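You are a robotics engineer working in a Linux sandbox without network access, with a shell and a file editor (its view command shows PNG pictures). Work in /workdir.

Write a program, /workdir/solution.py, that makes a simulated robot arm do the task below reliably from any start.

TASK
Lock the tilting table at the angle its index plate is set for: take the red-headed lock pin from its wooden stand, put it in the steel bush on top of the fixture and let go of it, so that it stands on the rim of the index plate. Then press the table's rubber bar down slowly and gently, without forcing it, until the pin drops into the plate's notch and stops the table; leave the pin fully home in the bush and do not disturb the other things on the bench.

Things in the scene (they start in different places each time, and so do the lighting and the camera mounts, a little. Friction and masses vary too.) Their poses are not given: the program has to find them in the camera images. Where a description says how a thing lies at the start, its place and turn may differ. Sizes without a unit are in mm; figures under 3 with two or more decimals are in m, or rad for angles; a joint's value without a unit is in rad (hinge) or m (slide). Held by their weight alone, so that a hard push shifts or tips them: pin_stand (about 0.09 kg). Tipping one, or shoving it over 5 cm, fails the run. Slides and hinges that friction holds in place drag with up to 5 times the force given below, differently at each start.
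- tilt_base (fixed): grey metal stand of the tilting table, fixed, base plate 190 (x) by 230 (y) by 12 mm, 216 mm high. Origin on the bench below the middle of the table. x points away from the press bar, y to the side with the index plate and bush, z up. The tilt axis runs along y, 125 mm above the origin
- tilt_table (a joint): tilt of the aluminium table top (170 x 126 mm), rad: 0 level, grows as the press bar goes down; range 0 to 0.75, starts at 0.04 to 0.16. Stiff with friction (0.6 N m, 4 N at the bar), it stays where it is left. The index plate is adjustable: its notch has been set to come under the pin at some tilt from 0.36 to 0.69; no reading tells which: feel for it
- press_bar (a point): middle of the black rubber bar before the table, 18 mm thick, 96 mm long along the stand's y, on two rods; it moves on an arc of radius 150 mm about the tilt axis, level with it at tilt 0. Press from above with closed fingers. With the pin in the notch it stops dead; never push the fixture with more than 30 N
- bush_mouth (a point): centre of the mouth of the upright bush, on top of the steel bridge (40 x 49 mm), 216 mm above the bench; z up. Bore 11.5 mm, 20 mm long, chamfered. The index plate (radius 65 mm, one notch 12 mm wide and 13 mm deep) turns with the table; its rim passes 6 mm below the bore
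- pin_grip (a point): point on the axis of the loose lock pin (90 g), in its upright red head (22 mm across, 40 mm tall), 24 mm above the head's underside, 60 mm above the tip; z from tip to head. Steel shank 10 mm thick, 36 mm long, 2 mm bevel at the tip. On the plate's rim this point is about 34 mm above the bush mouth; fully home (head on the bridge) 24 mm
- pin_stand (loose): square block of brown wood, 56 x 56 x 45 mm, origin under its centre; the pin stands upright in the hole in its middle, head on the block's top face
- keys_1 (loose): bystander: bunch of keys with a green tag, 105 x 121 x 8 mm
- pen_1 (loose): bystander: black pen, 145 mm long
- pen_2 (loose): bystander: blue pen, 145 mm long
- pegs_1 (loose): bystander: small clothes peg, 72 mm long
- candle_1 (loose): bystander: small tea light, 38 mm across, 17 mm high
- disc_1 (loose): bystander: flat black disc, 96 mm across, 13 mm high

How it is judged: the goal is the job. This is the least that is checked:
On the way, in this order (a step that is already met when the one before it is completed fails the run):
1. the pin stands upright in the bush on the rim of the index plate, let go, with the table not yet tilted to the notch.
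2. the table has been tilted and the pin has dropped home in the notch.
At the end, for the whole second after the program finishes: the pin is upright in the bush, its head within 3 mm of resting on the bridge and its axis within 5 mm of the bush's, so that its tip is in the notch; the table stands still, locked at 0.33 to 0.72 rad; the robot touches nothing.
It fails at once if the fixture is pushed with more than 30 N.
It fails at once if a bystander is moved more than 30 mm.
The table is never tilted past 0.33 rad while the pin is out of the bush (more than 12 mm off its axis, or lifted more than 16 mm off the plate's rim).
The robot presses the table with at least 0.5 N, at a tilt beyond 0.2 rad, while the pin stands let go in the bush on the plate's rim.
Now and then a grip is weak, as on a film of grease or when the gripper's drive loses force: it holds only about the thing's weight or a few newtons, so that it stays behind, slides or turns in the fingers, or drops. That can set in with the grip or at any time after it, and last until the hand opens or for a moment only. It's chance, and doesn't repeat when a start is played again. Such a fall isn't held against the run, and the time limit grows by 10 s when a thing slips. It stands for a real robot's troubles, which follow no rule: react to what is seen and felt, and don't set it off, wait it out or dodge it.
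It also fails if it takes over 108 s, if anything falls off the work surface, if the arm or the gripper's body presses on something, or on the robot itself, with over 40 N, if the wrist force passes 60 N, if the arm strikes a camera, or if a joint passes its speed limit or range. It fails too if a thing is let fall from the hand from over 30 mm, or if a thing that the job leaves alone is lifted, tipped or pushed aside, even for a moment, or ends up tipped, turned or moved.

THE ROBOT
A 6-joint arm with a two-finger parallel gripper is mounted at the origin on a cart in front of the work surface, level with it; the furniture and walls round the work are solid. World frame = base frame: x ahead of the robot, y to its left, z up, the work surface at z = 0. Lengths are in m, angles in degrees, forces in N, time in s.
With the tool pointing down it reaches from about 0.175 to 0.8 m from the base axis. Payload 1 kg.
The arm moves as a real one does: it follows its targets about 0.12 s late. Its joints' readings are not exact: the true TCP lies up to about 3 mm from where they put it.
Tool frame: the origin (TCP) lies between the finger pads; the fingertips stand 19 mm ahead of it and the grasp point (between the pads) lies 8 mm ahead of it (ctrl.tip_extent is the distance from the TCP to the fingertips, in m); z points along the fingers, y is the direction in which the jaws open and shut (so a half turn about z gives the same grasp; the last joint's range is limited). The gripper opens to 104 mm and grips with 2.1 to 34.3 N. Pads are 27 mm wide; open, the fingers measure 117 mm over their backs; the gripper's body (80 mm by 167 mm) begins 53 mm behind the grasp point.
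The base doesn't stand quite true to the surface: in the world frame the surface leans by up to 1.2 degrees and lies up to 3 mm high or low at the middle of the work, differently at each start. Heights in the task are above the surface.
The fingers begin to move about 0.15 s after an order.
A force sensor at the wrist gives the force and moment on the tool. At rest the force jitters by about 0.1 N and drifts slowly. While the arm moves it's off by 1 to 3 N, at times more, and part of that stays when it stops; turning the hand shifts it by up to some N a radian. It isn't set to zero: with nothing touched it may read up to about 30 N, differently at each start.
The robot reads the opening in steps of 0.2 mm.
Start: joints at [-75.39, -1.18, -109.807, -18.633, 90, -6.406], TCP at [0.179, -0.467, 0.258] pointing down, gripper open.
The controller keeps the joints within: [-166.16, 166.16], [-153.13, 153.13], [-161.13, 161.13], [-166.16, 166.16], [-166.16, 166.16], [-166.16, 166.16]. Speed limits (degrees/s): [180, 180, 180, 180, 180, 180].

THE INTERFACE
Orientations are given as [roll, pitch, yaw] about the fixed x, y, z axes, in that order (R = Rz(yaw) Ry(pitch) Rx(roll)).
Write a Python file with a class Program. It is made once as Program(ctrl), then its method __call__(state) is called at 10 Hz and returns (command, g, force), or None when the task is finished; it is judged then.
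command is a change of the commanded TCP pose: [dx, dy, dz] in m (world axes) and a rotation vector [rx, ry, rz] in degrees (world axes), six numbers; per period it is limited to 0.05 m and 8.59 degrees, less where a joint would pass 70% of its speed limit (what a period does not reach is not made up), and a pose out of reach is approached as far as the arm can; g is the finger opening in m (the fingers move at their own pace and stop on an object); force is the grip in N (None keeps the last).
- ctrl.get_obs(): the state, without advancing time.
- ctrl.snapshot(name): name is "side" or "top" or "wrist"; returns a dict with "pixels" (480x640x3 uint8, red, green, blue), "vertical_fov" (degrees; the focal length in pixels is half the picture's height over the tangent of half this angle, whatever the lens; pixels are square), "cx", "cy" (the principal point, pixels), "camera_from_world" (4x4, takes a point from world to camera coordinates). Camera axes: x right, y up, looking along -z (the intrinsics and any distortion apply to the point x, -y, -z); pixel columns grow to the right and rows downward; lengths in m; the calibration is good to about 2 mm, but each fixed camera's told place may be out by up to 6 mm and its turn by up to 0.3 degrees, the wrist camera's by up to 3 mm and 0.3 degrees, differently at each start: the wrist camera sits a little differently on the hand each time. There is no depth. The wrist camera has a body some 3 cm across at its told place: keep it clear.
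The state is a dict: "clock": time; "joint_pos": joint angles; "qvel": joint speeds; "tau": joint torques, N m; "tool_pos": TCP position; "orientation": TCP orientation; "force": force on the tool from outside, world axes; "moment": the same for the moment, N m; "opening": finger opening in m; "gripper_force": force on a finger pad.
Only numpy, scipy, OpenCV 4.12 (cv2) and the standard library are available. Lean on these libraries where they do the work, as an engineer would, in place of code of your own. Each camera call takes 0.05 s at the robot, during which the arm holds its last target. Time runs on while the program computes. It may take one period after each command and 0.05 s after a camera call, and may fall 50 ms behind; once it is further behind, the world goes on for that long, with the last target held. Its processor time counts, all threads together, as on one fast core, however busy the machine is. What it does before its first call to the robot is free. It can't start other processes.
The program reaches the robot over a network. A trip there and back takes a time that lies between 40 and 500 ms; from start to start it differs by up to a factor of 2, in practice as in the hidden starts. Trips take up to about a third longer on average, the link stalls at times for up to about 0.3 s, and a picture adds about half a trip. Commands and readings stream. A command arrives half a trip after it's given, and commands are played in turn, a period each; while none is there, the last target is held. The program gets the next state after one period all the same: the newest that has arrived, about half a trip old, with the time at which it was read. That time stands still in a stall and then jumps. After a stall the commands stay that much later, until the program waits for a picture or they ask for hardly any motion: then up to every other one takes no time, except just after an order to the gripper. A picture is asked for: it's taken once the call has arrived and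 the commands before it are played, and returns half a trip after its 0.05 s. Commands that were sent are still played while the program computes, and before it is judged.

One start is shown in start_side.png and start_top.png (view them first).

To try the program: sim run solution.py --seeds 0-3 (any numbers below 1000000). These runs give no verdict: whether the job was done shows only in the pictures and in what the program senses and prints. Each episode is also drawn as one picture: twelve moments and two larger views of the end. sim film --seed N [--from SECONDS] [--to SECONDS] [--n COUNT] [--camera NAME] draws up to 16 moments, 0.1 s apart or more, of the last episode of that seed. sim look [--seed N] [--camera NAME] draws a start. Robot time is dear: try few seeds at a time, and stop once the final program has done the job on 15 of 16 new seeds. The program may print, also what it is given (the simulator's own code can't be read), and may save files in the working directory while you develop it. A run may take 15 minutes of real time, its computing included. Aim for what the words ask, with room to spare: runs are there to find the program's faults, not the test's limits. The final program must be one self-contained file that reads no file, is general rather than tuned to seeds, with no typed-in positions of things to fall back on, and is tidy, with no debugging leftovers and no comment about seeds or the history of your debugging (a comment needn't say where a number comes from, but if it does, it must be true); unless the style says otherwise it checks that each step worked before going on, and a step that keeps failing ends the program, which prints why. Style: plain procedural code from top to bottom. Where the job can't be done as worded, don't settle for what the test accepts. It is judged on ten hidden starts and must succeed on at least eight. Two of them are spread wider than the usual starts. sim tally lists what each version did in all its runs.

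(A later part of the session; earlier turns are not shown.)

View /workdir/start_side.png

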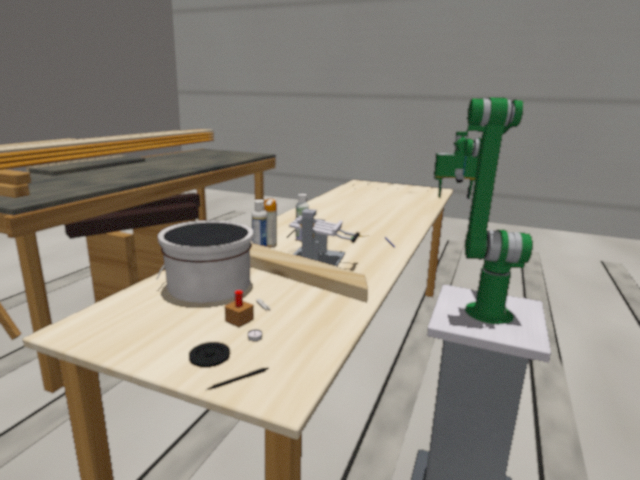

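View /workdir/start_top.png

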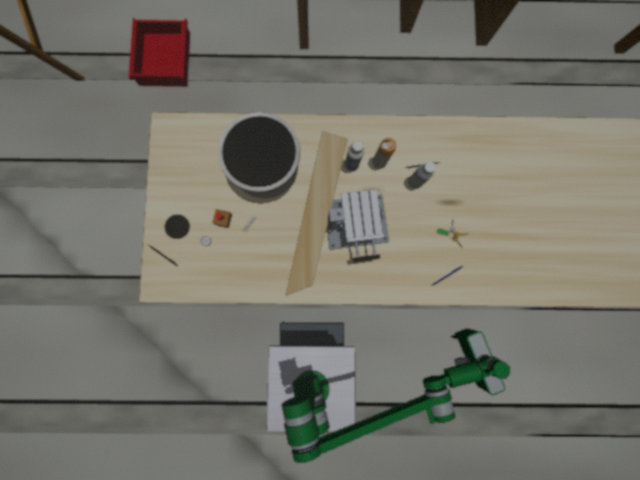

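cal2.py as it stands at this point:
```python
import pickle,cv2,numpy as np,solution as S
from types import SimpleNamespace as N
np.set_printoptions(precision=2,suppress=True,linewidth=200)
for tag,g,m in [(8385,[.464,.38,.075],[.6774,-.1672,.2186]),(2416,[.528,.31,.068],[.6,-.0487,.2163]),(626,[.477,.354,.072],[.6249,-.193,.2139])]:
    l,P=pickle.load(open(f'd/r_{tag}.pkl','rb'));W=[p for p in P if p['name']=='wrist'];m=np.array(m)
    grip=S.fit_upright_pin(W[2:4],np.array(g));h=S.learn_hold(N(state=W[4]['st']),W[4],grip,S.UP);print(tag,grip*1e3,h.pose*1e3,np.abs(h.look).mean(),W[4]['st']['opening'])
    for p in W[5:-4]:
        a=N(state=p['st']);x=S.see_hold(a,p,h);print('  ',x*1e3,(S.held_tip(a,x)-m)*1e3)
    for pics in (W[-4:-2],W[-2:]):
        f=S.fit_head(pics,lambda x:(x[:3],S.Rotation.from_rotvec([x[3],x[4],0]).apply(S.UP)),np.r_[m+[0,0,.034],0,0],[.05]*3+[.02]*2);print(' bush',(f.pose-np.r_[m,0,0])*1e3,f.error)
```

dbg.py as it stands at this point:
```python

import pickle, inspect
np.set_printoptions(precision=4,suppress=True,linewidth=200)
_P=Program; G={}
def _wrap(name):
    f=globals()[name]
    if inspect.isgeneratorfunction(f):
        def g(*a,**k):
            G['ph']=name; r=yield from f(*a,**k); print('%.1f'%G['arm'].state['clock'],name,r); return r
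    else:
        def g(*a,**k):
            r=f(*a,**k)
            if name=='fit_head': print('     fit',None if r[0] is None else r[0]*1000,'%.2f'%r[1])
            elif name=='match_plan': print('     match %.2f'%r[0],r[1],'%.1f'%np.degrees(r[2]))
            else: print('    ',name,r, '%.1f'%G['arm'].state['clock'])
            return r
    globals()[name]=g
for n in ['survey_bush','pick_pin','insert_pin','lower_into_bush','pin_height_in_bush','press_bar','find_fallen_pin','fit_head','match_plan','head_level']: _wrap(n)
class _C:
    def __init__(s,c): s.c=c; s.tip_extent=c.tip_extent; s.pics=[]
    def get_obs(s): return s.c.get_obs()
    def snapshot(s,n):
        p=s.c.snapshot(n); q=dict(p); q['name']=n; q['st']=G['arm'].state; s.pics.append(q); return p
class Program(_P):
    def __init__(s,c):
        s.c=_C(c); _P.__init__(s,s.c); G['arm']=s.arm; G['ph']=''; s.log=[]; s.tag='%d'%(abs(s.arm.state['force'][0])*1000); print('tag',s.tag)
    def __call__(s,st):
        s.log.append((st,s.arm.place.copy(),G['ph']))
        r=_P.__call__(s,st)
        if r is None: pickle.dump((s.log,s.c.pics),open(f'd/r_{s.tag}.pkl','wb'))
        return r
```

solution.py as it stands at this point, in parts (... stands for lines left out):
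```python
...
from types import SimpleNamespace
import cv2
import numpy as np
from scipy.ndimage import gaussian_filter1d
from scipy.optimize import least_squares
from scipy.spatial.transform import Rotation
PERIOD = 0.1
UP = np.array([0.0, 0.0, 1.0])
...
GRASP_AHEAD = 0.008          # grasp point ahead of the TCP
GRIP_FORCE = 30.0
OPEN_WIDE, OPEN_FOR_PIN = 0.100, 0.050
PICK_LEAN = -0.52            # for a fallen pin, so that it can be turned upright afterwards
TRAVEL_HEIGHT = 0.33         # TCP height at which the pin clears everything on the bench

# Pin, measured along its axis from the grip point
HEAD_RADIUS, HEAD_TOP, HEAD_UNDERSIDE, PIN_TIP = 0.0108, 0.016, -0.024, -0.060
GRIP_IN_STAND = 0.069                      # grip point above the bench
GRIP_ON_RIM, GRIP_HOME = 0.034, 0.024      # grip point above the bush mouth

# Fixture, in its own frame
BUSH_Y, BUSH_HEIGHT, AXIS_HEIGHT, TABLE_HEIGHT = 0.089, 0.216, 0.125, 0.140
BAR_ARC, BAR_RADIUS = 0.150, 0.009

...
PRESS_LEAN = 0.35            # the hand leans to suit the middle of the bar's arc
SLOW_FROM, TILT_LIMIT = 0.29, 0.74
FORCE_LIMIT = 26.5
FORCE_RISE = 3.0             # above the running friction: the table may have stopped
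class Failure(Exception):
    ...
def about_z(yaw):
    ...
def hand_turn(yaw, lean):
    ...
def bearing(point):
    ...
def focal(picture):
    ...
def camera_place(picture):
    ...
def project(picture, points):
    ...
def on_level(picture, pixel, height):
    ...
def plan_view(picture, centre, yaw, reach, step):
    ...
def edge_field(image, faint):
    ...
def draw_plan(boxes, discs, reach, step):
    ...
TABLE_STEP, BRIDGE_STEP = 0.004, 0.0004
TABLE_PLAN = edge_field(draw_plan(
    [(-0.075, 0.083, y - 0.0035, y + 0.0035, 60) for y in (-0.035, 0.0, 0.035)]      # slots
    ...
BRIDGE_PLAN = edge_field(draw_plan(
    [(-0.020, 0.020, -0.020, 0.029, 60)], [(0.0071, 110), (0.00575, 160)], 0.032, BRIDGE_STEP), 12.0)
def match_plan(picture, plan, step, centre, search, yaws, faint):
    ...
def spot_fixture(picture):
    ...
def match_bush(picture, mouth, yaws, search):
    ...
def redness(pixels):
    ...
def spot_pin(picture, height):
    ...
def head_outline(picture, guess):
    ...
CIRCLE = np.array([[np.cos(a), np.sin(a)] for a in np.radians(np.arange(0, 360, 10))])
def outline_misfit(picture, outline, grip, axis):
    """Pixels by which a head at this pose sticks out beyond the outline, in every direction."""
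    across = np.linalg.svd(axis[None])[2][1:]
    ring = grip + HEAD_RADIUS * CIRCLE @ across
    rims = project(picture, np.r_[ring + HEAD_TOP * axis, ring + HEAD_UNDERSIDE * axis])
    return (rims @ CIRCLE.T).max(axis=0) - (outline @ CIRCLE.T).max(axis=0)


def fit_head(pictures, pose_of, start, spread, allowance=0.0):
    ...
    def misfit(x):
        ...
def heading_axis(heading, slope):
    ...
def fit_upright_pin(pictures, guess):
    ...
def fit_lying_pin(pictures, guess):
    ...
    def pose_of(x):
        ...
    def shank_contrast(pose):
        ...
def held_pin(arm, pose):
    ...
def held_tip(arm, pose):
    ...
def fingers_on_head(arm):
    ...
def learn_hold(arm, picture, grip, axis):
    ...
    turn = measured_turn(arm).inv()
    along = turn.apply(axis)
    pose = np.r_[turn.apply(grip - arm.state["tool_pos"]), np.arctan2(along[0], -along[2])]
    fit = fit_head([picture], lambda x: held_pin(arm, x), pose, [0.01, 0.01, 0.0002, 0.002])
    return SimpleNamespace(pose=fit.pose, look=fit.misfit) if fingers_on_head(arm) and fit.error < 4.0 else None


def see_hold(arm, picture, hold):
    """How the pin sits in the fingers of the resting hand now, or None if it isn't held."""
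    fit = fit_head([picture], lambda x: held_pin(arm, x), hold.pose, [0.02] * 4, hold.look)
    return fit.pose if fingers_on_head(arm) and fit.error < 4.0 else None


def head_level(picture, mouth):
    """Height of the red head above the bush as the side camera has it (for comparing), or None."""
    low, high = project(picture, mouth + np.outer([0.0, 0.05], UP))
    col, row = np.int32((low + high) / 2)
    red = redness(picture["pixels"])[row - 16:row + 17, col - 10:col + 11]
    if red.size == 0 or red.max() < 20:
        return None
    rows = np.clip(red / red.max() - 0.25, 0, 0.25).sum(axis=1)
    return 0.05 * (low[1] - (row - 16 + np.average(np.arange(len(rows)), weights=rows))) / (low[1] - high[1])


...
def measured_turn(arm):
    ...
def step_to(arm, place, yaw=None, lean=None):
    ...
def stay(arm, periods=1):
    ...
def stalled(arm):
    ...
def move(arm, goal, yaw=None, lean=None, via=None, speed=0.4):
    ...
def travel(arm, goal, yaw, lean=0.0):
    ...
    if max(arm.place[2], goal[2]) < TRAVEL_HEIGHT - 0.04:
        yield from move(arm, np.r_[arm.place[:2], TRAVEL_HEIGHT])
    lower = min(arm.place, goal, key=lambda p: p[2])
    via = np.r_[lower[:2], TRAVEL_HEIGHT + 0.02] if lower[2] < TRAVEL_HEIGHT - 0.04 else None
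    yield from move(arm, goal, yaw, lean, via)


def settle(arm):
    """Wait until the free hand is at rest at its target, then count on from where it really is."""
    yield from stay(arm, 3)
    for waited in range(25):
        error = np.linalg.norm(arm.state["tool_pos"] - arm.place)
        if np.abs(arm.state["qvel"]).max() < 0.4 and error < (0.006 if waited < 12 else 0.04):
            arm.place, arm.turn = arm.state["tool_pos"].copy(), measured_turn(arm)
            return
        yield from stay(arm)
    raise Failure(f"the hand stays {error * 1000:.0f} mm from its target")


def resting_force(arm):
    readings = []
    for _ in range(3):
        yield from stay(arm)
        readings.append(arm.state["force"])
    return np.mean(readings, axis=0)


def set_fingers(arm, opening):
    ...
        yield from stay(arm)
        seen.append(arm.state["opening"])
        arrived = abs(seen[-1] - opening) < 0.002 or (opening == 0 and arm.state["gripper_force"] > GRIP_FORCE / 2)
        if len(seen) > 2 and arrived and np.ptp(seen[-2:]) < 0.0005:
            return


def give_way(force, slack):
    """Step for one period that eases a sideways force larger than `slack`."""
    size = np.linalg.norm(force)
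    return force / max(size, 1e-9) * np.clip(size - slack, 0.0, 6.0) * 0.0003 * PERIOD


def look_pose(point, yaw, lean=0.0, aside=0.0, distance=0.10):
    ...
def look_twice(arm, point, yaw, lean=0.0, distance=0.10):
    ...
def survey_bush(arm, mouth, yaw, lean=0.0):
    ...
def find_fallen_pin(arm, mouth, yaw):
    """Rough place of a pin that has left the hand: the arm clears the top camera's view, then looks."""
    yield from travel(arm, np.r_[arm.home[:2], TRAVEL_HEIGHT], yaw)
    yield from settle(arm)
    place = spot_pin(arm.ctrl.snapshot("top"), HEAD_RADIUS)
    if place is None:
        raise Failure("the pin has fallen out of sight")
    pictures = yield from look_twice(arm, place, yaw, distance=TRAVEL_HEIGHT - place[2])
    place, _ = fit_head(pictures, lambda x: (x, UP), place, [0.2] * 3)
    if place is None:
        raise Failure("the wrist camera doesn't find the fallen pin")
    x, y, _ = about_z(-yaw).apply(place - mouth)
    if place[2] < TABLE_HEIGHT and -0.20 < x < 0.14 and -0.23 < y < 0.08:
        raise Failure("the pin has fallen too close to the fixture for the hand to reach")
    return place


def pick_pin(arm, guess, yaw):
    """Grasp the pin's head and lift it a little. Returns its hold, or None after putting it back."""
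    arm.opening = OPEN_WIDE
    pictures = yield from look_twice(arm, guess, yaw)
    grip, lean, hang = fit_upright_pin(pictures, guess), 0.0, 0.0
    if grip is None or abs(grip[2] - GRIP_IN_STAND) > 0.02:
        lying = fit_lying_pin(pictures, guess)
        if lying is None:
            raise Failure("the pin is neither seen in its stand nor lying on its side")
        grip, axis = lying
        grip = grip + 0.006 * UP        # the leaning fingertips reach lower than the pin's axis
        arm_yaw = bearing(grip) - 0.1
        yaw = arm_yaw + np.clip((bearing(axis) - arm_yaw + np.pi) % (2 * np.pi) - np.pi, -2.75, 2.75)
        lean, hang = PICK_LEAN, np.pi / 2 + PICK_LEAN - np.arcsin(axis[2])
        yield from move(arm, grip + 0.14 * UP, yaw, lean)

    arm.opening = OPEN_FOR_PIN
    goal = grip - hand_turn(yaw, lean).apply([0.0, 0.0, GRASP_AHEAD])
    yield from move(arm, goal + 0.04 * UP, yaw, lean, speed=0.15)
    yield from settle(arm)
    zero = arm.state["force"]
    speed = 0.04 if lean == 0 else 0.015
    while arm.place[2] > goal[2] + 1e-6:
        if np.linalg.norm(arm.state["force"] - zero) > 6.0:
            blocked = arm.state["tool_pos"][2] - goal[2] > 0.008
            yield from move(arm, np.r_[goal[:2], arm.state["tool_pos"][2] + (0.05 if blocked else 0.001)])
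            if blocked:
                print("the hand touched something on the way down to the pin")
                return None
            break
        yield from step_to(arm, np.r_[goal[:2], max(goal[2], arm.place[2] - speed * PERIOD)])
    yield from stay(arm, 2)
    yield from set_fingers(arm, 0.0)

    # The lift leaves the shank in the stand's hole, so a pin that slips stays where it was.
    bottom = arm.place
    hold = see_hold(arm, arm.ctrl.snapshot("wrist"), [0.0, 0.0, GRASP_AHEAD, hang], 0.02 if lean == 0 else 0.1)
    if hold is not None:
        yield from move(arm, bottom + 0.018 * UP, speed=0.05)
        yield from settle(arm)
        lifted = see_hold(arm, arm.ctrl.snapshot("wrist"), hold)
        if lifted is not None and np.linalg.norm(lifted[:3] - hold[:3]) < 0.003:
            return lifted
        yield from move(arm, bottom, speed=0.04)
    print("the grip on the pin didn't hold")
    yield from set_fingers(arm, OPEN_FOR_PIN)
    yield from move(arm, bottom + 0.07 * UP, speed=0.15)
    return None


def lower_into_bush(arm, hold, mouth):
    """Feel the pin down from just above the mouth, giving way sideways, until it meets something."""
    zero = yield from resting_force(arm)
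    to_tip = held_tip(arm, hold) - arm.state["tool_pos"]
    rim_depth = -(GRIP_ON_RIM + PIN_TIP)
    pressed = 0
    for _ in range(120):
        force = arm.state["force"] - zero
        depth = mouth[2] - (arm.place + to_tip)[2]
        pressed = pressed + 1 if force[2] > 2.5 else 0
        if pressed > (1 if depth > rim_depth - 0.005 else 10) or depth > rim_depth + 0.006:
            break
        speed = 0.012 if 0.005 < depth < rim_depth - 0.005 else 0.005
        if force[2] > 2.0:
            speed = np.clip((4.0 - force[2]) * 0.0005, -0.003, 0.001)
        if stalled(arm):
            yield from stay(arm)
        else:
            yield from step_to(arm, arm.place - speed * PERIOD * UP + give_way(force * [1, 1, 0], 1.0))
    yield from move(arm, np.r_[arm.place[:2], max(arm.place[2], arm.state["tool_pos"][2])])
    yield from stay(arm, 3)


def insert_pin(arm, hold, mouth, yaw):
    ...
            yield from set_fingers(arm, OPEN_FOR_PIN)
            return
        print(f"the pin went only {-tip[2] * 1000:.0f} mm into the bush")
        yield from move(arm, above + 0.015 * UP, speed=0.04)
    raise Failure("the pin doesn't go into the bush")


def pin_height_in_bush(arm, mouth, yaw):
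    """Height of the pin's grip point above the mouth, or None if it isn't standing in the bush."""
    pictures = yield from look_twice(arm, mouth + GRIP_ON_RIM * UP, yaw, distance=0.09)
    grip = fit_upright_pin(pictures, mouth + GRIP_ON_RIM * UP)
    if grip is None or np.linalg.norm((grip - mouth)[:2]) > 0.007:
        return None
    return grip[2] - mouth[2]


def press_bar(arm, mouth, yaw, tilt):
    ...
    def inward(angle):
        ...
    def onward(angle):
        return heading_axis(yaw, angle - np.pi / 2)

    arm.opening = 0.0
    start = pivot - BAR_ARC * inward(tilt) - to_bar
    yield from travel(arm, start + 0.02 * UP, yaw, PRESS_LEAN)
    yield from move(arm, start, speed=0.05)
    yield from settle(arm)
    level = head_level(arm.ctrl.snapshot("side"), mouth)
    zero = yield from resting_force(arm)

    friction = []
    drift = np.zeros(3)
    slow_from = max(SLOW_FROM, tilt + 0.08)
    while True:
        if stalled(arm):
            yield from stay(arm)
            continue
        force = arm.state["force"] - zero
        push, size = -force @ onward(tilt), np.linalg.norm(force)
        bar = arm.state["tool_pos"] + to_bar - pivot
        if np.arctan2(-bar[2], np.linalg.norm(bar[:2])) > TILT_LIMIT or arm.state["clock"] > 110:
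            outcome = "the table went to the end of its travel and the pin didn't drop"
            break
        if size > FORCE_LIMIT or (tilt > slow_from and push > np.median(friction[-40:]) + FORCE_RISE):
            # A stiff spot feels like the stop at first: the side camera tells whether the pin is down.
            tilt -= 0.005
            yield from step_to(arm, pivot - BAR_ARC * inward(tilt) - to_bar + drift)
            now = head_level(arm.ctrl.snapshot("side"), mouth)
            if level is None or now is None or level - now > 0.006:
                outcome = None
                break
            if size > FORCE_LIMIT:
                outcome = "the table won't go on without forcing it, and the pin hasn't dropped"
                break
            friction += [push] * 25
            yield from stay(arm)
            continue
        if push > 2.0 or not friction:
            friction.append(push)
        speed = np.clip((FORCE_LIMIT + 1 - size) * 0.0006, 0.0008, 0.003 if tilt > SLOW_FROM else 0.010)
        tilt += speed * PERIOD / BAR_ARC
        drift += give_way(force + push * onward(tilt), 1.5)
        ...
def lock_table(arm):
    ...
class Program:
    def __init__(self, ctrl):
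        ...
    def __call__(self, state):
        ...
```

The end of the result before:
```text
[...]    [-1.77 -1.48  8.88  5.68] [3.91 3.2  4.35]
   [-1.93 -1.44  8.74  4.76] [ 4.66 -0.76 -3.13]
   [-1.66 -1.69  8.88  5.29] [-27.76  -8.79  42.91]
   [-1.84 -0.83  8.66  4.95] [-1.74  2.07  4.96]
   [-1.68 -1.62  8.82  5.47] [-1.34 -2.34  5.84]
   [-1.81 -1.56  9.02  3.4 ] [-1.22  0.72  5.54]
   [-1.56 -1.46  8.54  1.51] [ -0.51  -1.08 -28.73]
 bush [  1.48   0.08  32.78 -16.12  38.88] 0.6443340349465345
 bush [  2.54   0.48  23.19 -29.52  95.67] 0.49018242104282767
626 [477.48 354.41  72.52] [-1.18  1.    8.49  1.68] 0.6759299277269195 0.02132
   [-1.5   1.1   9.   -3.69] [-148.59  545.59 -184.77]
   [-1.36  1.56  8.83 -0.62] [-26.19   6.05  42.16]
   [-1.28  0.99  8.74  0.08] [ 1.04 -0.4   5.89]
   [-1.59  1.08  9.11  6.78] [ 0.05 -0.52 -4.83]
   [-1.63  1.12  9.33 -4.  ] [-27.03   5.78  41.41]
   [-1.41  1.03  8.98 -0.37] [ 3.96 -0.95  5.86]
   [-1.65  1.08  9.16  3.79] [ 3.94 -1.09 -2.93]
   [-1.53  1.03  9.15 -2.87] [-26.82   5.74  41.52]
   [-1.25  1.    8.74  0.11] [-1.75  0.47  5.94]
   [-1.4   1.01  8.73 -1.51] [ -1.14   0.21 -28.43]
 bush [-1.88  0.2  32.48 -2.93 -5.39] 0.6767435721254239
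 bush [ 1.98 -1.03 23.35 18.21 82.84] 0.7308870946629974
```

```bash
cd /workdir; cat > lg.py <<'E'
import pickle,sys,numpy as np
np.set_printoptions(precision=2,suppress=True,linewidth=200)
l,P=pickle.load(open(f'd/r_{sys.argv[1]}.pkl','rb'));a,b=map(float,sys.argv[2:4]);k=int(sys.argv[4]) if len(sys.argv)>4 else 1
L=[x for x in l if a<x[0]['clock']<b];f0=L[0][0]['force']
for s,p,ph in L[::k]: print('%.1f'%s['clock'],s['tool_pos']*1e3,p*1e3,s['force']-f0,'%.2f'%np.abs(s['qvel']).max(),'%.1f %.1f'%(s['opening']*1e3,s['gripper_force']))
E
python3 lg.py 2416 16.5 29.5; echo; python3 lg.py 626 22 25
```

```text
16.7 [572.22 -56.35 327.86] [574.24 -55.88 325.38] [0. 0. 0.] 0.11 21.3 30.0
16.8 [572.77 -56.28 327.51] [579.64 -54.67 318.44] [ 0.   -0.21  0.25] 2.27 21.3 30.0
16.9 [575.22 -55.73 324.78] [586.65 -53.1  309.43] [ 0.39  0.05 -0.41] 7.14 21.3 30.0
17.0 [580.08 -54.52 318.27] [593.66 -51.53 300.41] [-0.3  -1.21  1.94] 11.61 21.3 30.0
17.1 [586.13 -52.97 309.77] [599.05 -50.32 293.48] [-0.9   0.12 -0.56] 12.56 21.3 30.0
17.2 [592.53 -51.47 301.34] [601.21 -49.84 290.7 ] [ 0.86  0.84 -0.14] 12.14 21.3 30.0
17.3 [597.63 -50.2  294.3 ] [601.21 -49.84 290.7 ] [ 0.19 -1.06 -1.  ] 7.95 21.3 30.0
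17.4 [600.39 -49.29 290.91] [601.21 -49.84 290.7 ] [ 0.63 -0.54 -1.16] 2.78 21.3 30.0
17.5 [601.32 -48.76 290.5 ] [601.21 -49.84 290.7 ] [0.49 0.02 0.03] 0.69 21.3 30.0
17.6 [601.53 -48.55 290.65] [601.21 -49.84 290.7 ] [ 0.15 -0.05  0.11] 0.12 21.3 30.0
17.9 [601.52 -48.91 290.57] [601.32 -49.84 290.65] [0.48 0.18 0.4 ] 0.27 21.3 30.0
18.0 [601.49 -49.3  290.55] [601.32 -49.84 290.65] [-0.07  0.13 -0.14] 0.54 21.3 30.0
18.1 [601.42 -50.03 290.57] [601.32 -49.84 290.65] [ 0.37  0.03 -0.06] 0.71 21.3 30.0
18.2 [601.35 -50.87 290.56] [601.32 -49.84 290.65] [ 0.3  -0.12  0.39] 0.73 21.3 30.0
18.3 [601.28 -51.72 290.56] [601.32 -49.84 290.15] [ 0.39 -0.    0.42] 0.83 21.3 30.0
18.4 [601.23 -52.28 290.55] [601.32 -49.84 289.65] [0.12 0.11 0.34] 0.64 21.3 30.0
18.5 [601.34 -52.26 290.6 ] [601.32 -49.84 289.15] [-0.1  -0.14  0.3 ] 0.86 21.3 30.0
18.6 [601.58 -52.37 290.62] [601.32 -49.84 288.65] [ 0.12 -0.12  0.11] 1.04 21.3 30.0
18.7 [601.5  -52.12 289.9 ] [601.32 -49.84 288.15] [ 0.46 -0.41  0.25] 1.02 21.3 30.0
18.8 [601.36 -51.68 288.98] [601.32 -49.84 287.65] [-0.27  0.17  0.01] 1.00 21.3 30.0
18.9 [601.29 -51.34 288.26] [601.32 -49.84 287.15] [ 0.32 -0.41  0.24] 0.81 21.3 30.0
19.0 [601.25 -51.09 287.61] [601.32 -49.84 286.65] [ 0.15 -0.28  0.01] 0.80 21.3 30.0
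19.1 [601.22 -50.95 287.04] [601.32 -49.84 286.15] [ 0.34 -0.59 -0.07] 0.89 21.3 30.0
19.2 [601.2  -50.9  286.48] [601.32 -49.84 285.65] [-0.19 -0.56  0.08] 0.76 21.3 30.0
19.3 [601.2  -50.87 285.98] [601.32 -49.84 285.15] [ 0.53 -0.25 -0.21] 0.74 21.3 30.0
19.4 [601.19 -50.85 285.46] [601.32 -49.84 284.65] [ 0.67 -0.25 -0.08] 0.75 21.3 30.0
19.5 [601.18 -50.85 284.94] [601.32 -49.84 284.15] [ 0.36 -0.76 -0.23] 0.90 21.3 30.0
19.6 [601.18 -50.83 284.44] [601.32 -49.84 283.65] [ 0.35 -0.48 -0.09] 0.75 21.3 30.0
19.7 [601.19 -50.84 283.95] [601.32 -49.84 283.15] [-0.41 -0.41 -0.03] 0.69 21.3 30.0
19.8 [601.19 -50.84 283.44] [601.32 -49.84 282.65] [ 0.21 -0.75  0.12] 0.80 21.3 30.0
19.9 [601.19 -50.83 282.93] [601.32 -49.84 282.15] [ 0.28 -0.42 -0.18] 0.65 21.3 30.0
20.0 [601.18 -50.83 282.44] [601.32 -49.84 281.65] [-0.15 -0.2   0.02] 0.69 21.3 30.0
20.1 [601.19 -50.84 281.95] [601.32 -49.84 281.15] [-0.23 -0.21 -0.09] 0.73 21.3 30.0
20.2 [601.19 -50.83 281.45] [601.32 -49.84 280.65] [ 0.11 -0.22 -0.04] 0.80 21.3 30.0
20.3 [601.2  -50.83 281.  ] [601.32 -49.84 280.15] [-0.29 -0.09  0.08] 0.79 21.3 30.0
20.4 [601.29 -50.83 280.82] [601.32 -49.84 279.65] [-0.03 -0.    0.97] 0.74 21.3 30.0
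20.5 [601.37 -50.82 280.66] [601.32 -49.84 279.15] [-0.73 -0.04  1.37] 0.89 21.3 30.0
20.6 [601.45 -50.78 280.5 ] [601.32 -49.84 277.95] [-1.43 -0.32  2.78] 0.77 21.3 30.0
20.7 [601.61 -50.74 280.37] [601.3  -49.85 277.89] [-2.07 -0.28  4.81] 1.42 21.3 30.0
20.8 [601.78 -50.66 280.18] [601.27 -49.85 277.93] [-3.01 -0.42  6.63] 0.85 21.3 30.0
20.9 [601.84 -50.65 280.14] [601.2  -49.86 278.05] [-3.39 -0.23  6.91] 0.18 21.3 30.0
21.0 [601.85 -50.64 280.13] [601.12 -49.87 278.2 ] [-3.42 -0.07  7.14] 0.07 21.3 30.0
21.1 [601.85 -50.63 280.13] [601.04 -49.87 278.35] [-3.42 -0.01  7.03] 0.12 21.3 30.0
21.2 [601.85 -50.64 280.13] [600.96 -49.87 278.5 ] [-3.38 -0.29  7.01] 0.07 21.3 30.0
21.3 [601.85 -50.64 280.14] [600.89 -49.87 278.65] [-3.24 -0.18  7.1 ] 0.03 21.3 30.0
21.4 [601.85 -50.64 280.13] [600.81 -49.88 278.8 ] [-3.27 -0.25  7.  ] 0.07 21.3 30.0
21.5 [601.83 -50.64 280.12] [600.74 -49.88 278.95] [-3.31 -0.    7.02] 0.15 21.3 30.0
21.6 [601.8  -50.65 280.1 ] [600.66 -49.88 279.09] [-3.06 -0.12  7.26] 0.07 21.3 30.0
21.7 [601.77 -50.65 280.08] [600.66 -49.88 280.1 ] [-3.04 -0.07  7.67] 0.09 21.3 30.0
21.8 [601.66 -50.67 280.06] [600.66 -49.88 280.1 ] [-2.59 -0.06  7.2 ] 0.62 21.3 30.0
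21.9 [601.42 -50.75 280.01] [600.66 -49.88 280.1 ] [-2.14  0.11  7.03] 0.37 21.3 30.0
22.0 [601.34 -50.76 279.95] [600.66 -49.88 280.1 ] [-2.18  0.06  6.88] 0.11 21.3 30.0
22.3 [601.33 -50.76 279.95] [600.68 -49.88 280.82] [-1.99 -0.11  7.05] 0.12 21.3 30.0
22.4 [601.26 -50.77 279.93] [600.73 -49.88 282.76] [-1.7  -0.06  6.77] 0.79 21.3 30.0
22.5 [601.01 -50.82 279.92] [600.81 -49.87 285.62] [-0.94 -0.44  5.47] 2.65 21.3 30.0
22.6 [599.53 -50.39 278.45] [600.9  -49.87 289.1 ] [0.18 0.54 0.09] 2.46 21.3 30.0
22.7 [599.77 -50.37 280.88] [600.99 -49.86 292.88] [ 0.86 -0.89  0.42] 4.68 21.3 30.0
22.8 [600.33 -50.57 285.89] [601.09 -49.86 296.66] [ 0.05  0.04 -0.02] 5.41 21.3 30.0
22.9 [600.66 -50.73 290.72] [601.18 -49.85 300.13] [ 0.96  0.41 -0.15] 5.62 21.3 30.0
23.0 [600.84 -50.74 294.96] [601.26 -49.85 303.  ] [0.75 0.04 0.35] 5.52 21.3 30.0
23.1 [600.99 -50.78 298.82] [601.31 -49.84 304.94] [ 0.03  0.87 -0.79] 5.05 21.3 30.0
23.2 [601.1  -50.8  301.94] [601.32 -49.84 305.65] [ 0.85  0.01 -0.12] 3.81 21.3 30.0
23.3 [601.17 -50.81 304.09] [598.22 -50.52 307.94] [ 0.45 -0.13  0.55] 2.22 21.3 30.0
23.4 [600.65 -50.75 305.28] [590.81 -52.14 313.39] [ 0.04 -0.15 -0.49] 2.63 21.3 30.0
23.5 [598.41 -51.   309.14] [581.96 -54.07 319.9 ] [ 0.71 -1.35 -0.97] 9.14 21.3 30.0
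23.6 [592.01 -51.36 313.82] [574.56 -55.69 325.35] [-0.04 -0.3   0.55] 14.02 21.3 30.0
23.7 [584.01 -52.23 319.66] [571.45 -56.37 327.64] [ 0.67  0.56 -0.26] 14.51 21.3 30.0
23.8 [576.74 -55.46 324.84] [571.45 -56.37 327.64] [ 0.42 -0.82  0.71] 9.88 21.3 30.0
23.9 [572.61 -58.47 327.37] [571.45 -56.37 327.64] [0.31 0.15 0.06] 3.62 21.3 30.0
24.0 [571.44 -58.72 327.51] [571.45 -56.37 327.64] [ 0.45  0.95 -0.07] 0.79 21.3 30.0
24.1 [571.24 -58.26 327.26] [571.45 -56.37 327.64] [ 0.08 -0.   -0.32] 0.91 21.3 30.0
24.2 [571.22 -58.18 327.2 ] [571.45 -56.37 327.64] [-0.04 -0.18  0.18] 0.59 21.3 30.0
24.3 [571.23 -58.09 327.2 ] [571.45 -56.37 327.64] [ 0.01 -0.16  0.09] 0.08 21.3 30.0
24.6 [571.25 -57.97 327.2 ] [573.06 -57.59 325.16] [-0.06  0.04 -0.12] 0.08 21.3 30.0
24.7 [571.32 -57.62 327.21] [577.76 -56.32 319.9 ] [-0.03  0.53 -0.17] 1.17 21.3 30.0
24.8 [572.98 -56.92 326.11] [584.19 -54.57 312.7 ] [ 0.25  0.18 -0.18] 5.24 21.3 30.0
24.9 [576.69 -55.58 320.16] [591.19 -52.67 304.85] [ 0.58  0.04 -0.97] 10.40 21.3 30.0
25.0 [582.77 -53.86 313.06] [597.62 -50.92 297.66] [ 1.15 -0.55 -0.35] 12.70 21.3 30.0
25.1 [589.67 -52.08 305.63] [602.32 -49.65 292.39] [ 1.46 -0.26  0.69] 13.11 21.3 30.0
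25.2 [596.06 -50.39 298.6 ] [604.15 -49.15 290.35] [ 0.71 -0.06 -0.08] 11.11 21.3 30.0
25.3 [600.83 -49.01 293.3 ] [604.15 -49.15 290.35] [0.69 0.13 0.07] 6.79 21.3 30.0
25.4 [603.33 -47.98 290.86] [604.15 -49.15 290.35] [ 0.09 -0.19  0.08] 2.35 21.3 30.0
25.5 [604.16 -47.29 290.6 ] [604.15 -49.15 290.35] [ 0.18 -0.19 -0.44] 0.48 21.3 30.0
25.6 [604.36 -46.91 290.72] [604.15 -49.15 290.35] [0.3  0.08 0.03] 0.26 21.3 30.0
25.9 [604.32 -47.7  290.63] [604.17 -48.04 290.44] [ 0.33  0.13 -0.17] 0.50 21.3 30.0
26.0 [604.28 -48.27 290.61] [603.99 -49.18 290.16] [ 0.26 -0.14 -0.01] 0.74 21.3 30.0
26.1 [604.33 -49.18 290.73] [603.99 -49.18 290.16] [ 0.23 -0.41 -0.52] 1.02 21.3 30.0
26.2 [604.4  -50.37 290.88] [603.99 -49.18 290.16] [ 0.55  0.26 -0.24] 1.19 21.3 30.0
26.3 [604.35 -51.59 290.93] [603.99 -49.18 290.16] [ 0.92  0.09 -0.16] 1.07 21.3 30.0
26.4 [604.18 -52.81 290.77] [603.99 -49.18 290.16] [-0.13 -0.35 -0.3 ] 1.21 21.3 30.0
26.5 [604.08 -52.27 290.4 ] [603.99 -49.18 290.16] [ 0.57  0.02 -0.31] 0.54 21.3 30.0
26.6 [603.93 -52.06 290.13] [603.99 -49.18 290.16] [ 0.38  0.12 -0.55] 2.36 21.3 30.0
26.7 [603.88 -51.75 289.98] [603.99 -49.18 290.16] [-0.04  0.1  -0.03] 1.17 21.3 30.0
26.8 [603.85 -51.5  289.9 ] [603.99 -49.18 290.16] [ 0.23 -0.37  0.08] 0.95 21.3 30.0
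26.9 [603.85 -51.26 289.85] [603.99 -49.18 290.16] [ 0.24 -0.04  0.16] 0.24 21.3 30.0
27.2 [603.86 -50.8  289.78] [604.09 -49.38 290.3 ] [ 0.38 -0.39 -0.27] 0.07 21.3 30.0
27.3 [603.88 -50.53 289.8 ] [604.09 -49.38 290.3 ] [ 0.36 -0.44 -0.12] 0.88 21.3 30.0
27.4 [603.96 -49.28 289.77] [604.09 -49.38 290.3 ] [0.42 0.14 0.11] 1.07 21.3 30.0
27.5 [603.91 -48.22 289.65] [604.09 -49.38 290.3 ] [-0.01 -0.43  0.07] 0.83 21.3 30.0
27.6 [603.9  -47.49 289.59] [604.09 -49.38 290.3 ] [ 0.35 -0.14  0.11] 0.52 21.3 30.0
27.7 [603.91 -47.09 289.56] [604.09 -49.38 290.3 ] [ 0.27  0.08 -0.04] 0.21 21.3 30.0
28.0 [604.01 -47.93 289.93] [604.2  -49.19 289.56] [0.54 0.11 0.15] 0.64 21.3 30.0
28.1 [604.05 -48.6  290.11] [604.2  -49.19 289.56] [0.82 0.2  0.16] 0.84 21.3 30.0
28.2 [604.06 -49.93 290.34] [604.2  -49.19 289.56] [ 0.75 -0.23 -0.26] 2.44 21.3 30.0
28.3 [604.09 -51.63 290.56] [604.2  -49.19 289.56] [ 0.79 -0.8  -0.2 ] 1.66 21.3 30.0
28.4 [604.03 -53.22 290.64] [604.2  -49.19 289.06] [ 0.02 -0.92 -0.46] 4.41 21.3 30.0
28.5 [604.21 -52.37 290.72] [604.2  -49.19 288.56] [ 0.25 -0.03  0.18] 0.81 21.3 30.0
28.6 [604.41 -52.24 290.86] [604.2  -49.19 288.06] [ 0.06 -0.19 -0.21] 0.83 21.3 30.0
28.7 [604.69 -52.   290.76] [604.2  -49.19 287.56] [ 0.01  0.14 -0.3 ] 0.81 21.3 30.0
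28.8 [604.95 -51.78 290.58] [604.2  -49.19 287.06] [ 0.38  0.14 -0.14] 1.19 21.3 30.0
28.9 [604.79 -51.5  289.58] [604.2  -49.19 286.56] [ 0.25  0.08 -0.12] 1.12 21.3 30.0
29.0 [604.62 -51.25 288.59] [604.2  -49.19 286.06] [0.72 0.03 0.34] 0.91 21.3 30.0
29.1 [604.52 -51.09 287.8 ] [604.2  -49.19 285.56] [ 0.51  0.21 -0.11] 0.83 21.3 30.0
29.2 [604.45 -51.02 287.17] [604.2  -49.19 285.06] [ 0.25 -0.01 -0.32] 0.82 21.3 30.0
29.3 [604.42 -50.99 286.58] [604.2  -49.19 284.56] [-0.1  -0.38 -0.1 ] 0.72 21.3 30.0
29.4 [604.4  -50.96 286.03] [604.2  -49.19 284.06] [ 0.3   0.12 -0.11] 0.76 21.3 30.0

22.1 [ 625.89 -192.03  284.07] [ 625.87 -192.15  283.04] [0. 0. 0.] 0.87 21.3 29.9
22.2 [ 625.89 -192.02  283.54] [ 625.87 -192.15  282.54] [-0.6   0.81  0.17] 0.73 21.3 29.9
22.3 [ 625.88 -192.02  283.02] [ 625.87 -192.15  282.04] [-0.41  0.89  0.26] 0.72 21.3 29.9
22.4 [ 625.88 -192.02  282.52] [ 625.87 -192.15  281.54] [-0.09  0.36  0.32] 0.78 21.3 29.9
22.5 [ 625.88 -192.01  282.01] [ 625.87 -192.15  281.04] [-0.71  0.33  0.09] 0.68 21.3 29.9
22.6 [ 625.87 -192.01  281.51] [ 625.87 -192.15  280.54] [-0.51 -0.   -0.14] 0.78 21.3 29.9
22.7 [ 625.87 -192.02  281.  ] [ 625.87 -192.15  280.04] [-0.46  0.29 -0.27] 0.82 21.3 29.9
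22.8 [ 625.87 -192.01  280.5 ] [ 625.87 -192.15  279.54] [-0.89  0.21  0.37] 0.79 21.3 29.9
22.9 [ 625.92 -192.03  280.12] [ 625.87 -192.15  279.04] [-0.82  0.34  0.62] 0.88 21.3 29.9
23.0 [ 626.   -192.06  280.01] [ 625.87 -192.15  278.54] [-1.08  0.8   1.  ] 0.78 21.3 29.9
23.1 [ 626.09 -192.09  279.9 ] [ 625.87 -192.15  278.04] [-1.22  1.    2.18] 0.86 21.3 29.9
23.2 [ 626.03 -192.22  279.59] [ 625.87 -192.15  277.96] [-1.52  0.76  2.61] 1.53 21.3 29.9
23.3 [ 625.87 -192.45  278.99] [ 625.87 -192.15  277.91] [-2.44  1.37  3.79] 0.65 21.5 29.9
23.4 [ 625.94 -192.48  278.94] [ 625.84 -192.14  277.91] [-2.6   1.74  4.14] 0.21 21.5 29.9
23.5 [ 625.98 -192.5   278.9 ] [ 625.81 -192.12  277.93] [-2.91  1.35  4.92] 0.12 21.5 29.9
23.6 [ 625.96 -192.52  278.79] [ 625.77 -192.11  277.99] [-2.69  1.51  5.49] 0.13 21.5 29.9
23.7 [ 625.92 -192.54  278.68] [ 625.74 -192.1   278.08] [-3.26  1.33  5.62] 0.20 21.3 29.9
23.8 [ 625.89 -192.54  278.56] [ 625.69 -192.09  278.17] [-3.34  1.39  6.01] 0.13 21.3 29.9
23.9 [ 625.85 -192.53  278.5 ] [ 625.64 -192.07  278.29] [-3.25  1.06  6.19] 0.14 21.3 29.9
24.0 [ 625.81 -192.53  278.41] [ 625.59 -192.07  278.41] [-3.38  1.13  5.99] 0.20 21.3 29.9
24.1 [ 625.68 -192.56  278.24] [ 625.54 -192.06  278.52] [-3.14  1.32  6.17] 0.36 21.3 29.9
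24.2 [ 625.64 -192.57  278.23] [ 625.49 -192.05  278.65] [-2.74  0.98  6.49] 0.09 21.3 29.9
24.2 [ 625.62 -192.56  278.23] [ 625.49 -192.05  278.65] [-2.78  1.18  6.57] 0.11 21.3 29.9
24.4 [ 625.6  -192.56  278.21] [ 625.49 -192.05  278.65] [-2.65  0.93  6.58] 0.05 21.3 29.9
24.5 [ 625.59 -192.57  278.21] [ 625.49 -192.05  278.65] [-2.54  0.95  6.86] 0.06 21.3 29.9
24.6 [ 625.59 -192.56  278.2 ] [ 625.49 -192.05  278.65] [-2.57  0.87  6.9 ] 0.08 21.3 29.9
25.0 [ 625.58 -192.57  278.21] [ 625.51 -192.05  279.34] [-2.6   0.89  6.96] 0.07 21.3 29.9
```

```bash
cd /workdir; cat > cal3.py <<'E'
import pickle,cv2,numpy as np,solution as S
from types import SimpleNamespace as N
from scipy.optimize import least_squares
np.set_printoptions(precision=2,suppress=True,linewidth=200)
D=[]
for tag,g,m in [(8385,[.464,.38,.075],[.6774,-.1672,.2186]),(2416,[.528,.31,.068],[.6,-.0487,.2163]),(626,[.477,.354,.072],[.6249,-.193,.2139])]:
    l,P=pickle.load(open(f'd/r_{tag}.pkl','rb'));W=[p for p in P if p['name']=='wrist'];m=np.array(m);g=np.array(g)
    hz=W[-5]['st']['tool_pos'][2]-m[2]-.034+.0002
    st=W[4]['st'];gz=st['tool_pos'][2]-hz;print(hz,gz)
    D.append((W[2:5],np.r_[g[:2],gz]));D.append((W[-4:-2],m+[0,0,.034]))
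D=[(ps,[S.head_outline(p,g) for p in ps],g) for ps,g in D]
def mis(p,o,g,ax,rings):
    across=np.linalg.svd(ax[None])[2][1:]
    r=S.project(p,np.concatenate([g+a*S.CIRCLE@across+b*ax for a,b in rings]))
    return (r@S.CIRCLE.T).max(0)-(o@S.CIRCLE.T).max(0)
for name,x0,mk in [('fixed',[0],lambda x:[(10.8,16),(10.8,-24)]),('cyl',[11,14,-22],lambda x:[(x[0],x[1]),(x[0],x[2])]),('4',[10,11,12,-20,10],lambda x:[(x[0],16),(x[1],x[2]),(x[1],x[3]),(x[4],-24)])]:
    n=len(x0)
    def f(x):
        R=np.array(mk(x))/1e3;out=[]
        for i,(ps,os,g) in enumerate(D):
            y=x[n+4*i:n+4*i+4];ax=S.Rotation.from_rotvec(np.r_[y[2:],0],degrees=True).apply(S.UP)
            out+=[mis(p,o,g+np.r_[y[:2],0]/1e3,ax,R) for p,o in zip(ps,os)]+[y[2:]]
        return np.concatenate(out)
    r=least_squares(f,np.r_[x0,np.zeros(24)],loss='soft_l1');print(name,r.x[:n],np.abs(r.fun).mean());print(r.x[n:].reshape(-1,4))
E
python3 cal3.py
```

```text
0.008006829012136918 0.07771144713597973
0.006022532627963866 0.07006943388622547
0.0065114730762459655 0.07397739912934057
fixed [0.] 0.9424350871382694
[[-0.34 -1.23  0.83  1.39]
 [ 0.28 -0.13  0.47  0.89]
 [ 0.8   0.32 -0.87  2.15]
 [ 1.71  0.2  -0.96  2.27]
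 [ 0.76 -0.23  0.71  1.52]
 [-1.52  0.19 -0.15 -0.15]]
cyl [ 10.77  14.85 -22.24] 0.837841890792636
[[-0.56 -1.26  0.6  -0.53]
 [ 0.23 -0.15  0.49 -0.05]
 [ 0.6   0.25 -0.08  0.43]
 [ 1.68  0.18 -0.54  1.47]
 [ 0.5  -0.19  0.39 -0.69]
 [-1.6   0.2  -0.31 -1.31]]
4 [ 10.2   11.02  12.48 -21.05  10.01] 0.7831214329837598
[[-0.55 -1.21  0.65 -0.66]
 [ 0.1  -0.12  0.55 -0.22]
 [ 0.58  0.23  0.06  0.38]
 [ 1.57  0.14 -0.39  1.39]
 [ 0.56 -0.13  0.44 -0.68]
 [-1.71  0.22 -0.2  -1.52]]
```

```bash
cd /workdir; python3 - <<'E'
s=open('solution.py').read()
def rep(a,b,new):
    global s
    i=s.index(a);j=s.index(b,i);s=s[:i]+new+s[j:]
def sub(a,b):
    global s
    assert a in s,a
    s=s.replace(a,b)
sub("0.0108, 0.016, -0.024, -0.060\n","0.011, 0.016, -0.024, -0.060\nHEAD_PROFILE = [(0.0102, HEAD_TOP), (0.011, 0.0125), (0.011, -0.021), (0.010, HEAD_UNDERSIDE)]   # (radius, height)\n")
rep("    ring = grip + HEAD_RADIUS","    return (rims","""    rims = project(picture, np.concatenate([grip + radius * CIRCLE @ across + height * axis
                                            for radius, height in HEAD_PROFILE]))
""")
rep("def settle","def resting_force",'''def settle(arm):
    """Wait until the free hand is at rest at its target. If it falls short, count on from where it is."""
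    yield from stay(arm, 3)
    for waited in range(25):
        error = np.linalg.norm(arm.state["tool_pos"] - arm.place)
        if np.abs(arm.state["qvel"]).max() < 0.4 and error < (0.007 if waited < 12 else 0.04):
            if error > 0.003:
                arm.place, arm.turn = arm.state["tool_pos"].copy(), measured_turn(arm)
            return
        yield from stay(arm)
    raise Failure(f"the hand stays {error * 1000:.0f} mm from its target")


''')
sub("def give_way(force, slack):","def give_way(force, slack, gain):")
sub('larger than `slack`."""','larger than `slack`, at `gain` m/s per N."""')
sub("0.0, 6.0) * 0.0003 * PERIOD","0.0, 5.0) * gain * PERIOD")
sub("onward(tilt), 1.5)","onward(tilt), 1.5, 0.0003)")
sub("""    place, _ = fit_head(pictures, lambda x: (x, UP), place, [0.2] * 3)
""","""    place = fit_head(pictures, lambda x: (x, UP), place, [0.2] * 3).pose
""")
sub("grip, lean, hang = fit_upright_pin(pictures, guess), 0.0, 0.0","grip, axis, lean, above = fit_upright_pin(pictures, guess), UP, 0.0, 0.0")
sub("        grip = grip + 0.006 * UP        # the leaning fingertips reach lower than the pin's axis\n","")
sub("        lean, hang = PICK_LEAN, np.pi / 2 + PICK_LEAN - np.arcsin(axis[2])\n","        lean, above = PICK_LEAN, 0.006        # the leaning fingertips must clear the bench\n")
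sub("goal = grip - hand_turn(yaw, lean)","goal = grip + above * UP - hand_turn(yaw, lean)")
rep("    bottom = arm.place\n","        yield from move(arm, bottom, speed",'''    bottom = arm.place
    hold = learn_hold(arm, arm.ctrl.snapshot("wrist"), grip, axis)
    if hold is not None:
        yield from move(arm, bottom + 0.018 * UP, speed=0.05)
        yield from settle(arm)
        grasped = hold.pose
        if see_hold(arm, arm.ctrl.snapshot("wrist"), hold) and np.linalg.norm(hold.pose[:3] - grasped[:3]) < 0.003:
            return hold
''')
rep("def see_hold","def head_level",'''def see_hold(arm, picture, hold):
    """Update how the pin sits in the fingers of the resting hand. False if it isn't held any more."""
    fit = fit_head([picture], lambda x: held_pin(arm, x), hold.pose, [0.02] * 4, hold.look)
    if not fingers_on_head(arm) or fit.error > 4.0:
        return False
    hold.pose = fit.pose
    return True


''')
rep("def lower_into_bush","def pin_height_in_bush",'''def lower_into_bush(arm, hold, target):
    """Feel the pin down from just above the mouth until it meets the rim or is blocked."""
    zero = yield from resting_force(arm)
    rim_depth = -(GRIP_ON_RIM + PIN_TIP)
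    pressed = 0
    for _ in range(150):
        if stalled(arm):
            yield from stay(arm)
            continue
        force = arm.state["force"] - zero
        miss = target - held_tip(arm, hold.pose)
        depth = miss[2]
        pressed = pressed + 1 if force[2] > 2.0 else 0
        if pressed > (1 if depth > rim_depth - 0.005 else 20) or depth > rim_depth + 0.005:
            break
        speed = 0.012 if 0.006 < depth < rim_depth - 0.008 else 0.005 if depth < -0.002 else 0.004
        if pressed:
            speed = np.clip((3.5 - force[2]) * 0.0007, -0.003, 0.001)
        if depth < -0.001 and not pressed:
            sideways = miss * [1, 1, 0] * 0.9 * PERIOD
        else:
            sideways = give_way(force * [1, 1, 0], 0.8, 0.0006)
        yield from step_to(arm, arm.place - speed * PERIOD * UP + sideways)
    yield from move(arm, np.r_[arm.place[:2], max(arm.place[2], arm.state["tool_pos"][2] + 0.0005)])
    yield from stay(arm, 3)


def insert_pin(arm, hold, mouth, yaw):
    """Carry the pin to the bush, set it on the plate's rim and let go. Ends early if the pin is lost."""
    yield from move(arm, arm.place + 0.035 * UP, speed=0.1)
    lean = hold.pose[3]
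    if abs(lean) > 0.3:
        # The camera's errors cancel only if it sees bush and pin with the hand turned the same way.
        yield from move(arm, np.r_[arm.place[:2], TRAVEL_HEIGHT])
        mouth, _ = yield from survey_bush(arm, mouth, yaw, lean)
    else:
        yield from travel(arm, look_pose(mouth, yaw, distance=0.11), yaw)
        yield from settle(arm)
    picture = arm.ctrl.snapshot("wrist")
    if not see_hold(arm, picture, hold):
        return
    mouth, _ = match_bush(picture, mouth, [yaw], 0.006) or (mouth, yaw)

    for shift in ([0, 0], [-0.003, 0], [0.003, 0], [0, 0.003], [0, -0.003]):
        target = mouth + about_z(yaw).apply(np.r_[shift, 0.0])
        # Bring the tip above the mouth, and again if the pin has moved in the fingers meanwhile.
        for _ in range(3):
            lean = hold.pose[3]
            goal = target + (0.010 - PIN_TIP) * UP - hand_turn(yaw, lean).apply(hold.pose[:3])
            via = np.r_[arm.place[:2], goal[2] + 0.03] if arm.place[2] < goal[2] + 0.01 else None
            yield from move(arm, goal, yaw, lean, via, speed=0.12)
            yield from settle(arm)
            if not see_hold(arm, arm.ctrl.snapshot("wrist"), hold):
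                return
            if abs(hold.pose[3] - lean) < 0.03 and np.linalg.norm((held_tip(arm, hold.pose) - target)[:2]) < 0.004:
                break
        yield from lower_into_bush(arm, hold, target)

        if not see_hold(arm, arm.ctrl.snapshot("wrist"), hold):
            return
        tip = held_tip(arm, hold.pose) - mouth
        if tip[2] < -0.015 and np.linalg.norm(tip[:2]) < 0.008:
            yield from set_fingers(arm, OPEN_FOR_PIN)
            return
        print(f"the pin went only {-tip[2] * 1000:.0f} mm into the bush")
        yield from move(arm, arm.place + (0.004 - tip[2]) * UP, speed=0.04)
    raise Failure("the pin doesn't go into the bush")


''')
open('solution.py','w').write(s)
d=open('dbg.py').read()
d=d.replace("None if r[0] is None else r[0]*1000,'%.2f'%r[1]","None if r.pose is None else r.pose*1000,'%.2f'%r.error")
d=d.replace("name,r); return r","name,getattr(r,'pose',r))\n            if name=='lower_into_bush':\n                L=[x[0] for x in G['log'][-n0:]] if (n0:=len(G['log'])-i0) else []; F=np.array([x['force'] for x in L]);F=F-F[1];print('      tip',(held_tip(a[0],a[1].pose)-a[2])*1e3,'maxF before rim',np.abs(F[:-14]).max(0),'end',F[-1])\n            return r").replace("G['ph']=name;","G['ph']=name; i0=len(G['log']);").replace("s.log=[];","s.log=G['log']=[];")
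open('dbg.py','w').write(d)
E
python3 cal2.py 2>&1 | grep -v '^   ' | head -3; cat solution.py dbg.py > t.py; sim run t.py --seeds 1-4
```

```text
8385 [464.06 379.54  79.14] [ 0.19  1.35  6.69 -1.21] 0.6204929856386582 0.02132
Traceback (most recent call last):
  File "/workdir/cal2.py", line 8, in <module>
seed 1: ran (59.83 s, 0.35 s of it while the program computed)
  peaks (forces smoothed over 0.04 s; joint_speed as a share of its limit): {'wrist_N': 10.27, 'joint_speed': 0.44}
  printed:
    tag 2416
         match 0.78 [ 0.619  -0.1277  0.14  ] 16.0
         match 0.83 [ 0.6186 -0.1278  0.14  ] 15.0
         match 0.87 [ 0.6004 -0.0486  0.216 ] 15.0
         match 0.90 [ 0.5998 -0.0488  0.216 ] 16.0
    4.5 survey_bush (array([ 0.6001, -0.0487,  0.2162]), np.float64(0.27052603405912107))
         fit [528.4511 310.165   70.1385   2.2586   5.2463] 0.43
         fit [-1.4824 -1.6069  9.0041  6.6384] 0.57
         fit [-1.5369 -1.432   9.1437  4.9291] 0.29
    13.0 pick_pin [-0.0015 -0.0014  0.0091  0.0049]
         fit [-1.5022 -1.4992  9.4139  5.1164] 0.32
         match 0.88 [ 0.6    -0.0487  0.2162] 15.5
         fit [-1.658  -1.3655  9.3048  3.3473] 0.31
    25.7 lower_into_bush None
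          tip [  0.0291  -0.0454 -26.3924] maxF before rim [0.6054 1.2117 0.633 ] end [ 0.6497 -0.2685  3.9494]
         fit [-1.6692 -1.4629  9.2692 -0.793 ] 0.34
    26.5 insert_pin None
         fit [600.087  -49.0858 250.5641  -0.3601   7.6733] 0.37
    29.5 pin_height_in_bush 0.034401707815007176
         head_level 0.0322106091105881 32.1
         head_level 0.032204586163155934 41.0
         head_level 0.0200187717214587 53.5
    54.6 press_bar 0.6026666666666666
         fit [602.7558 -48.1004 241.3438 -22.193   84.2175] 0.37
    58.3 pin_height_in_bush 0.02518141113268485
    locked at about 0.60 rad; the pin dropped 9.2 mm
seed 2: ran (58.06 s, 0.36 s of it while the program computed)
  peaks (forces smoothed over 0.04 s; joint_speed as a share of its limit): {'wrist_N': 10.27, 'joint_speed': 0.47}
  printed:
    tag 626
         match 0.77 [ 0.6088 -0.2753  0.14  ] -16.0
         match 0.78 [ 0.6088 -0.2753  0.14  ] -15.0
         match 0.92 [ 0.6259 -0.1934  0.216 ] -14.0
         match 0.78 [ 0.6252 -0.1925  0.216 ] -14.0
    4.4 survey_bush (array([ 0.625 , -0.1929,  0.2139]), np.float64(-0.24434609527920612))
         fit [477.6911 354.4423  73.9919   9.7982 -16.6915] 0.65
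         fit [ 0.1877  0.8462  7.5495 -3.1864] 0.56
         fit [ -0.522    0.9978   8.7197 -13.5237] 0.26
    14.1 pick_pin [-0.0005  0.001   0.0087 -0.0135]
         fit [ -0.4932   1.2844   8.7462 -14.9886] 0.25
         match 0.88 [ 0.6249 -0.193   0.2139] -14.0
         fit [ -0.4658   0.9377   8.7421 -14.3555] 0.27
    28.0 lower_into_bush None
          tip [  0.1988  -0.1658 -27.0884] maxF before rim [0.7084 0.693  1.0877] end [-0.1061  0.5206  5.6856]
         fit [ -0.5177   0.9487   8.5735 -13.5445] 0.20
    28.9 insert_pin None
         fit [ 625.498  -193.5154  247.9488    6.0533    9.5902] 0.67
    32.0 pin_height_in_bush 0.03408242692111507
         head_level 0.022298209545292096 34.6
         head_level 0.023006958255056654 40.1
         head_level 0.013441611883558201 52.0
    53.1 press_bar 0.5186666666666665
         fit [ 627.1804 -193.9806  239.1033   22.2058   68.7218] 0.60
    56.4 pin_height_in_bush 0.0252369456423078
    locked at about 0.52 rad; the pin dropped 8.8 mm
seed 3: ran (62.81 s, 0.35 s of it while the program computed)
  peaks (forces smoothed over 0.04 s; joint_speed as a share of its limit): {'wrist_N': 10.96, 'joint_speed': 0.44}
  printed:
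    tag 7617
         match 0.76 [ 0.6607 -0.2373  0.14  ] 0.0
         match 0.83 [ 0.6607 -0.2373  0.14  ] 2.0
         match 0.72 [ 0.6559 -0.1442  0.216 ] 3.0
         match 0.63 [ 0.6554 -0.1444  0.216 ] 2.0
    4.6 survey_bush (array([ 0.6558, -0.1443,  0.2166]), np.float64(0.043633231299858244))
         fit [543.9956 336.4623  71.4672   7.712  -16.6713] 0.36
         fit [ 0.1526  0.4623  7.3869 -2.5058] 0.56
         fit [ 0.3782  0.4175  7.0164 -0.84  ] 0.16
    14.0 pick_pin [ 0.0004  0.0004  0.007  -0.0008]
         fit [-0.1401  0.7481  7.8604 -9.7682] 0.17
         match 0.64 [ 0.6557 -0.1444  0.2166] 2.5
         fit [ 0.0489  0.4923  7.6275 -6.5083] 0.19
    27.2 lower_into_bush None
          tip [  0.2513  -0.137  -24.6594] maxF before rim [0.8102 0.5556 0.7121] end [-0.8057 -0.1181  5.2419]
         fit [-0.193   0.4976  7.7226 -5.1252] 0.13
    28.0 insert_pin None
         fit [ 656.28   -144.4269  251.9972    1.9506    0.3163] 0.32
    31.1 pin_height_in_bush 0.03543926669027436
         head_level 0.039504112805261955 33.7
         head_level 0.03886162398145904 44.3
         head_level 0.029489716455180854 56.9
    57.9 press_bar 0.6366666666666666
         fit [ 657.6858 -144.3224  243.2939    2.149    53.8976] 0.47
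    61.2 pin_height_in_bush 0.02673592436790495
    locked at about 0.64 rad; the pin dropped 8.7 mm
seed 4: ran (64.76 s, 0.34 s of it while the program computed)
  peaks (forces smoothed over 0.04 s; joint_speed as a share of its limit): {'wrist_N': 11.04, 'joint_speed': 0.49}
  printed:
    tag 18954
         match 0.83 [ 0.6495 -0.182   0.14  ] -16.0
         match 0.85 [ 0.6496 -0.1816  0.14  ] -15.0
         match 0.79 [ 0.6806 -0.0977  0.216 ] -15.0
         match 0.84 [ 0.6802 -0.0975  0.216 ] -15.0
    5.9 survey_bush (array([ 0.6804, -0.0976,  0.2159]), np.float64(-0.2617993877991494))
         fit [563.1523 279.9491  69.8747  -5.1028   4.6908] 0.35
         fit [-0.969   0.5261  8.1729 -0.9202] 0.49
         fit [-0.3151  0.3464  7.1499  3.6349] 0.20
    15.7 pick_pin [-0.0003  0.0003  0.0071  0.0036]
         fit [-0.9236  0.5633  8.3921  3.9146] 0.24
         match 0.72 [ 0.6803 -0.0973  0.2159] -15.0
         fit [-0.4611  0.4354  7.5542  1.4928] 0.16
    28.4 lower_into_bush None
          tip [  0.4217  -0.1287 -24.6985] maxF before rim [1.2437 1.0889 0.9368] end [ 0.4056 -0.5841  5.5217]
         fit [-0.672   0.4554  7.4216 -2.5214] 0.25
    29.5 insert_pin None
         fit [679.8014 -97.3546 250.6352   7.422   -4.4043] 0.27
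    33.1 pin_height_in_bush 0.03477893639795576
         head_level 0.027760768628878742 35.8
         head_level 0.02897616517701464 45.0
         head_level 0.016806296382982307 57.5
    58.7 press_bar 0.5986666666666666
         fit [682.991  -98.018  241.5933  11.8001  85.0779] 0.33
    63.0 pin_height_in_bush 0.0257370273169939
    locked at about 0.60 rad; the pin dropped 9.0 mm
seed 1 drawn, picture: /workdir/pics/film_13_1.png
seed 2 drawn, picture: /workdir/pics/film_13_2.png
seed 3 drawn, picture: /workdir/pics/film_13_3.png
seed 4 drawn, picture: /workdir/pics/film_13_4.png
4 run
```

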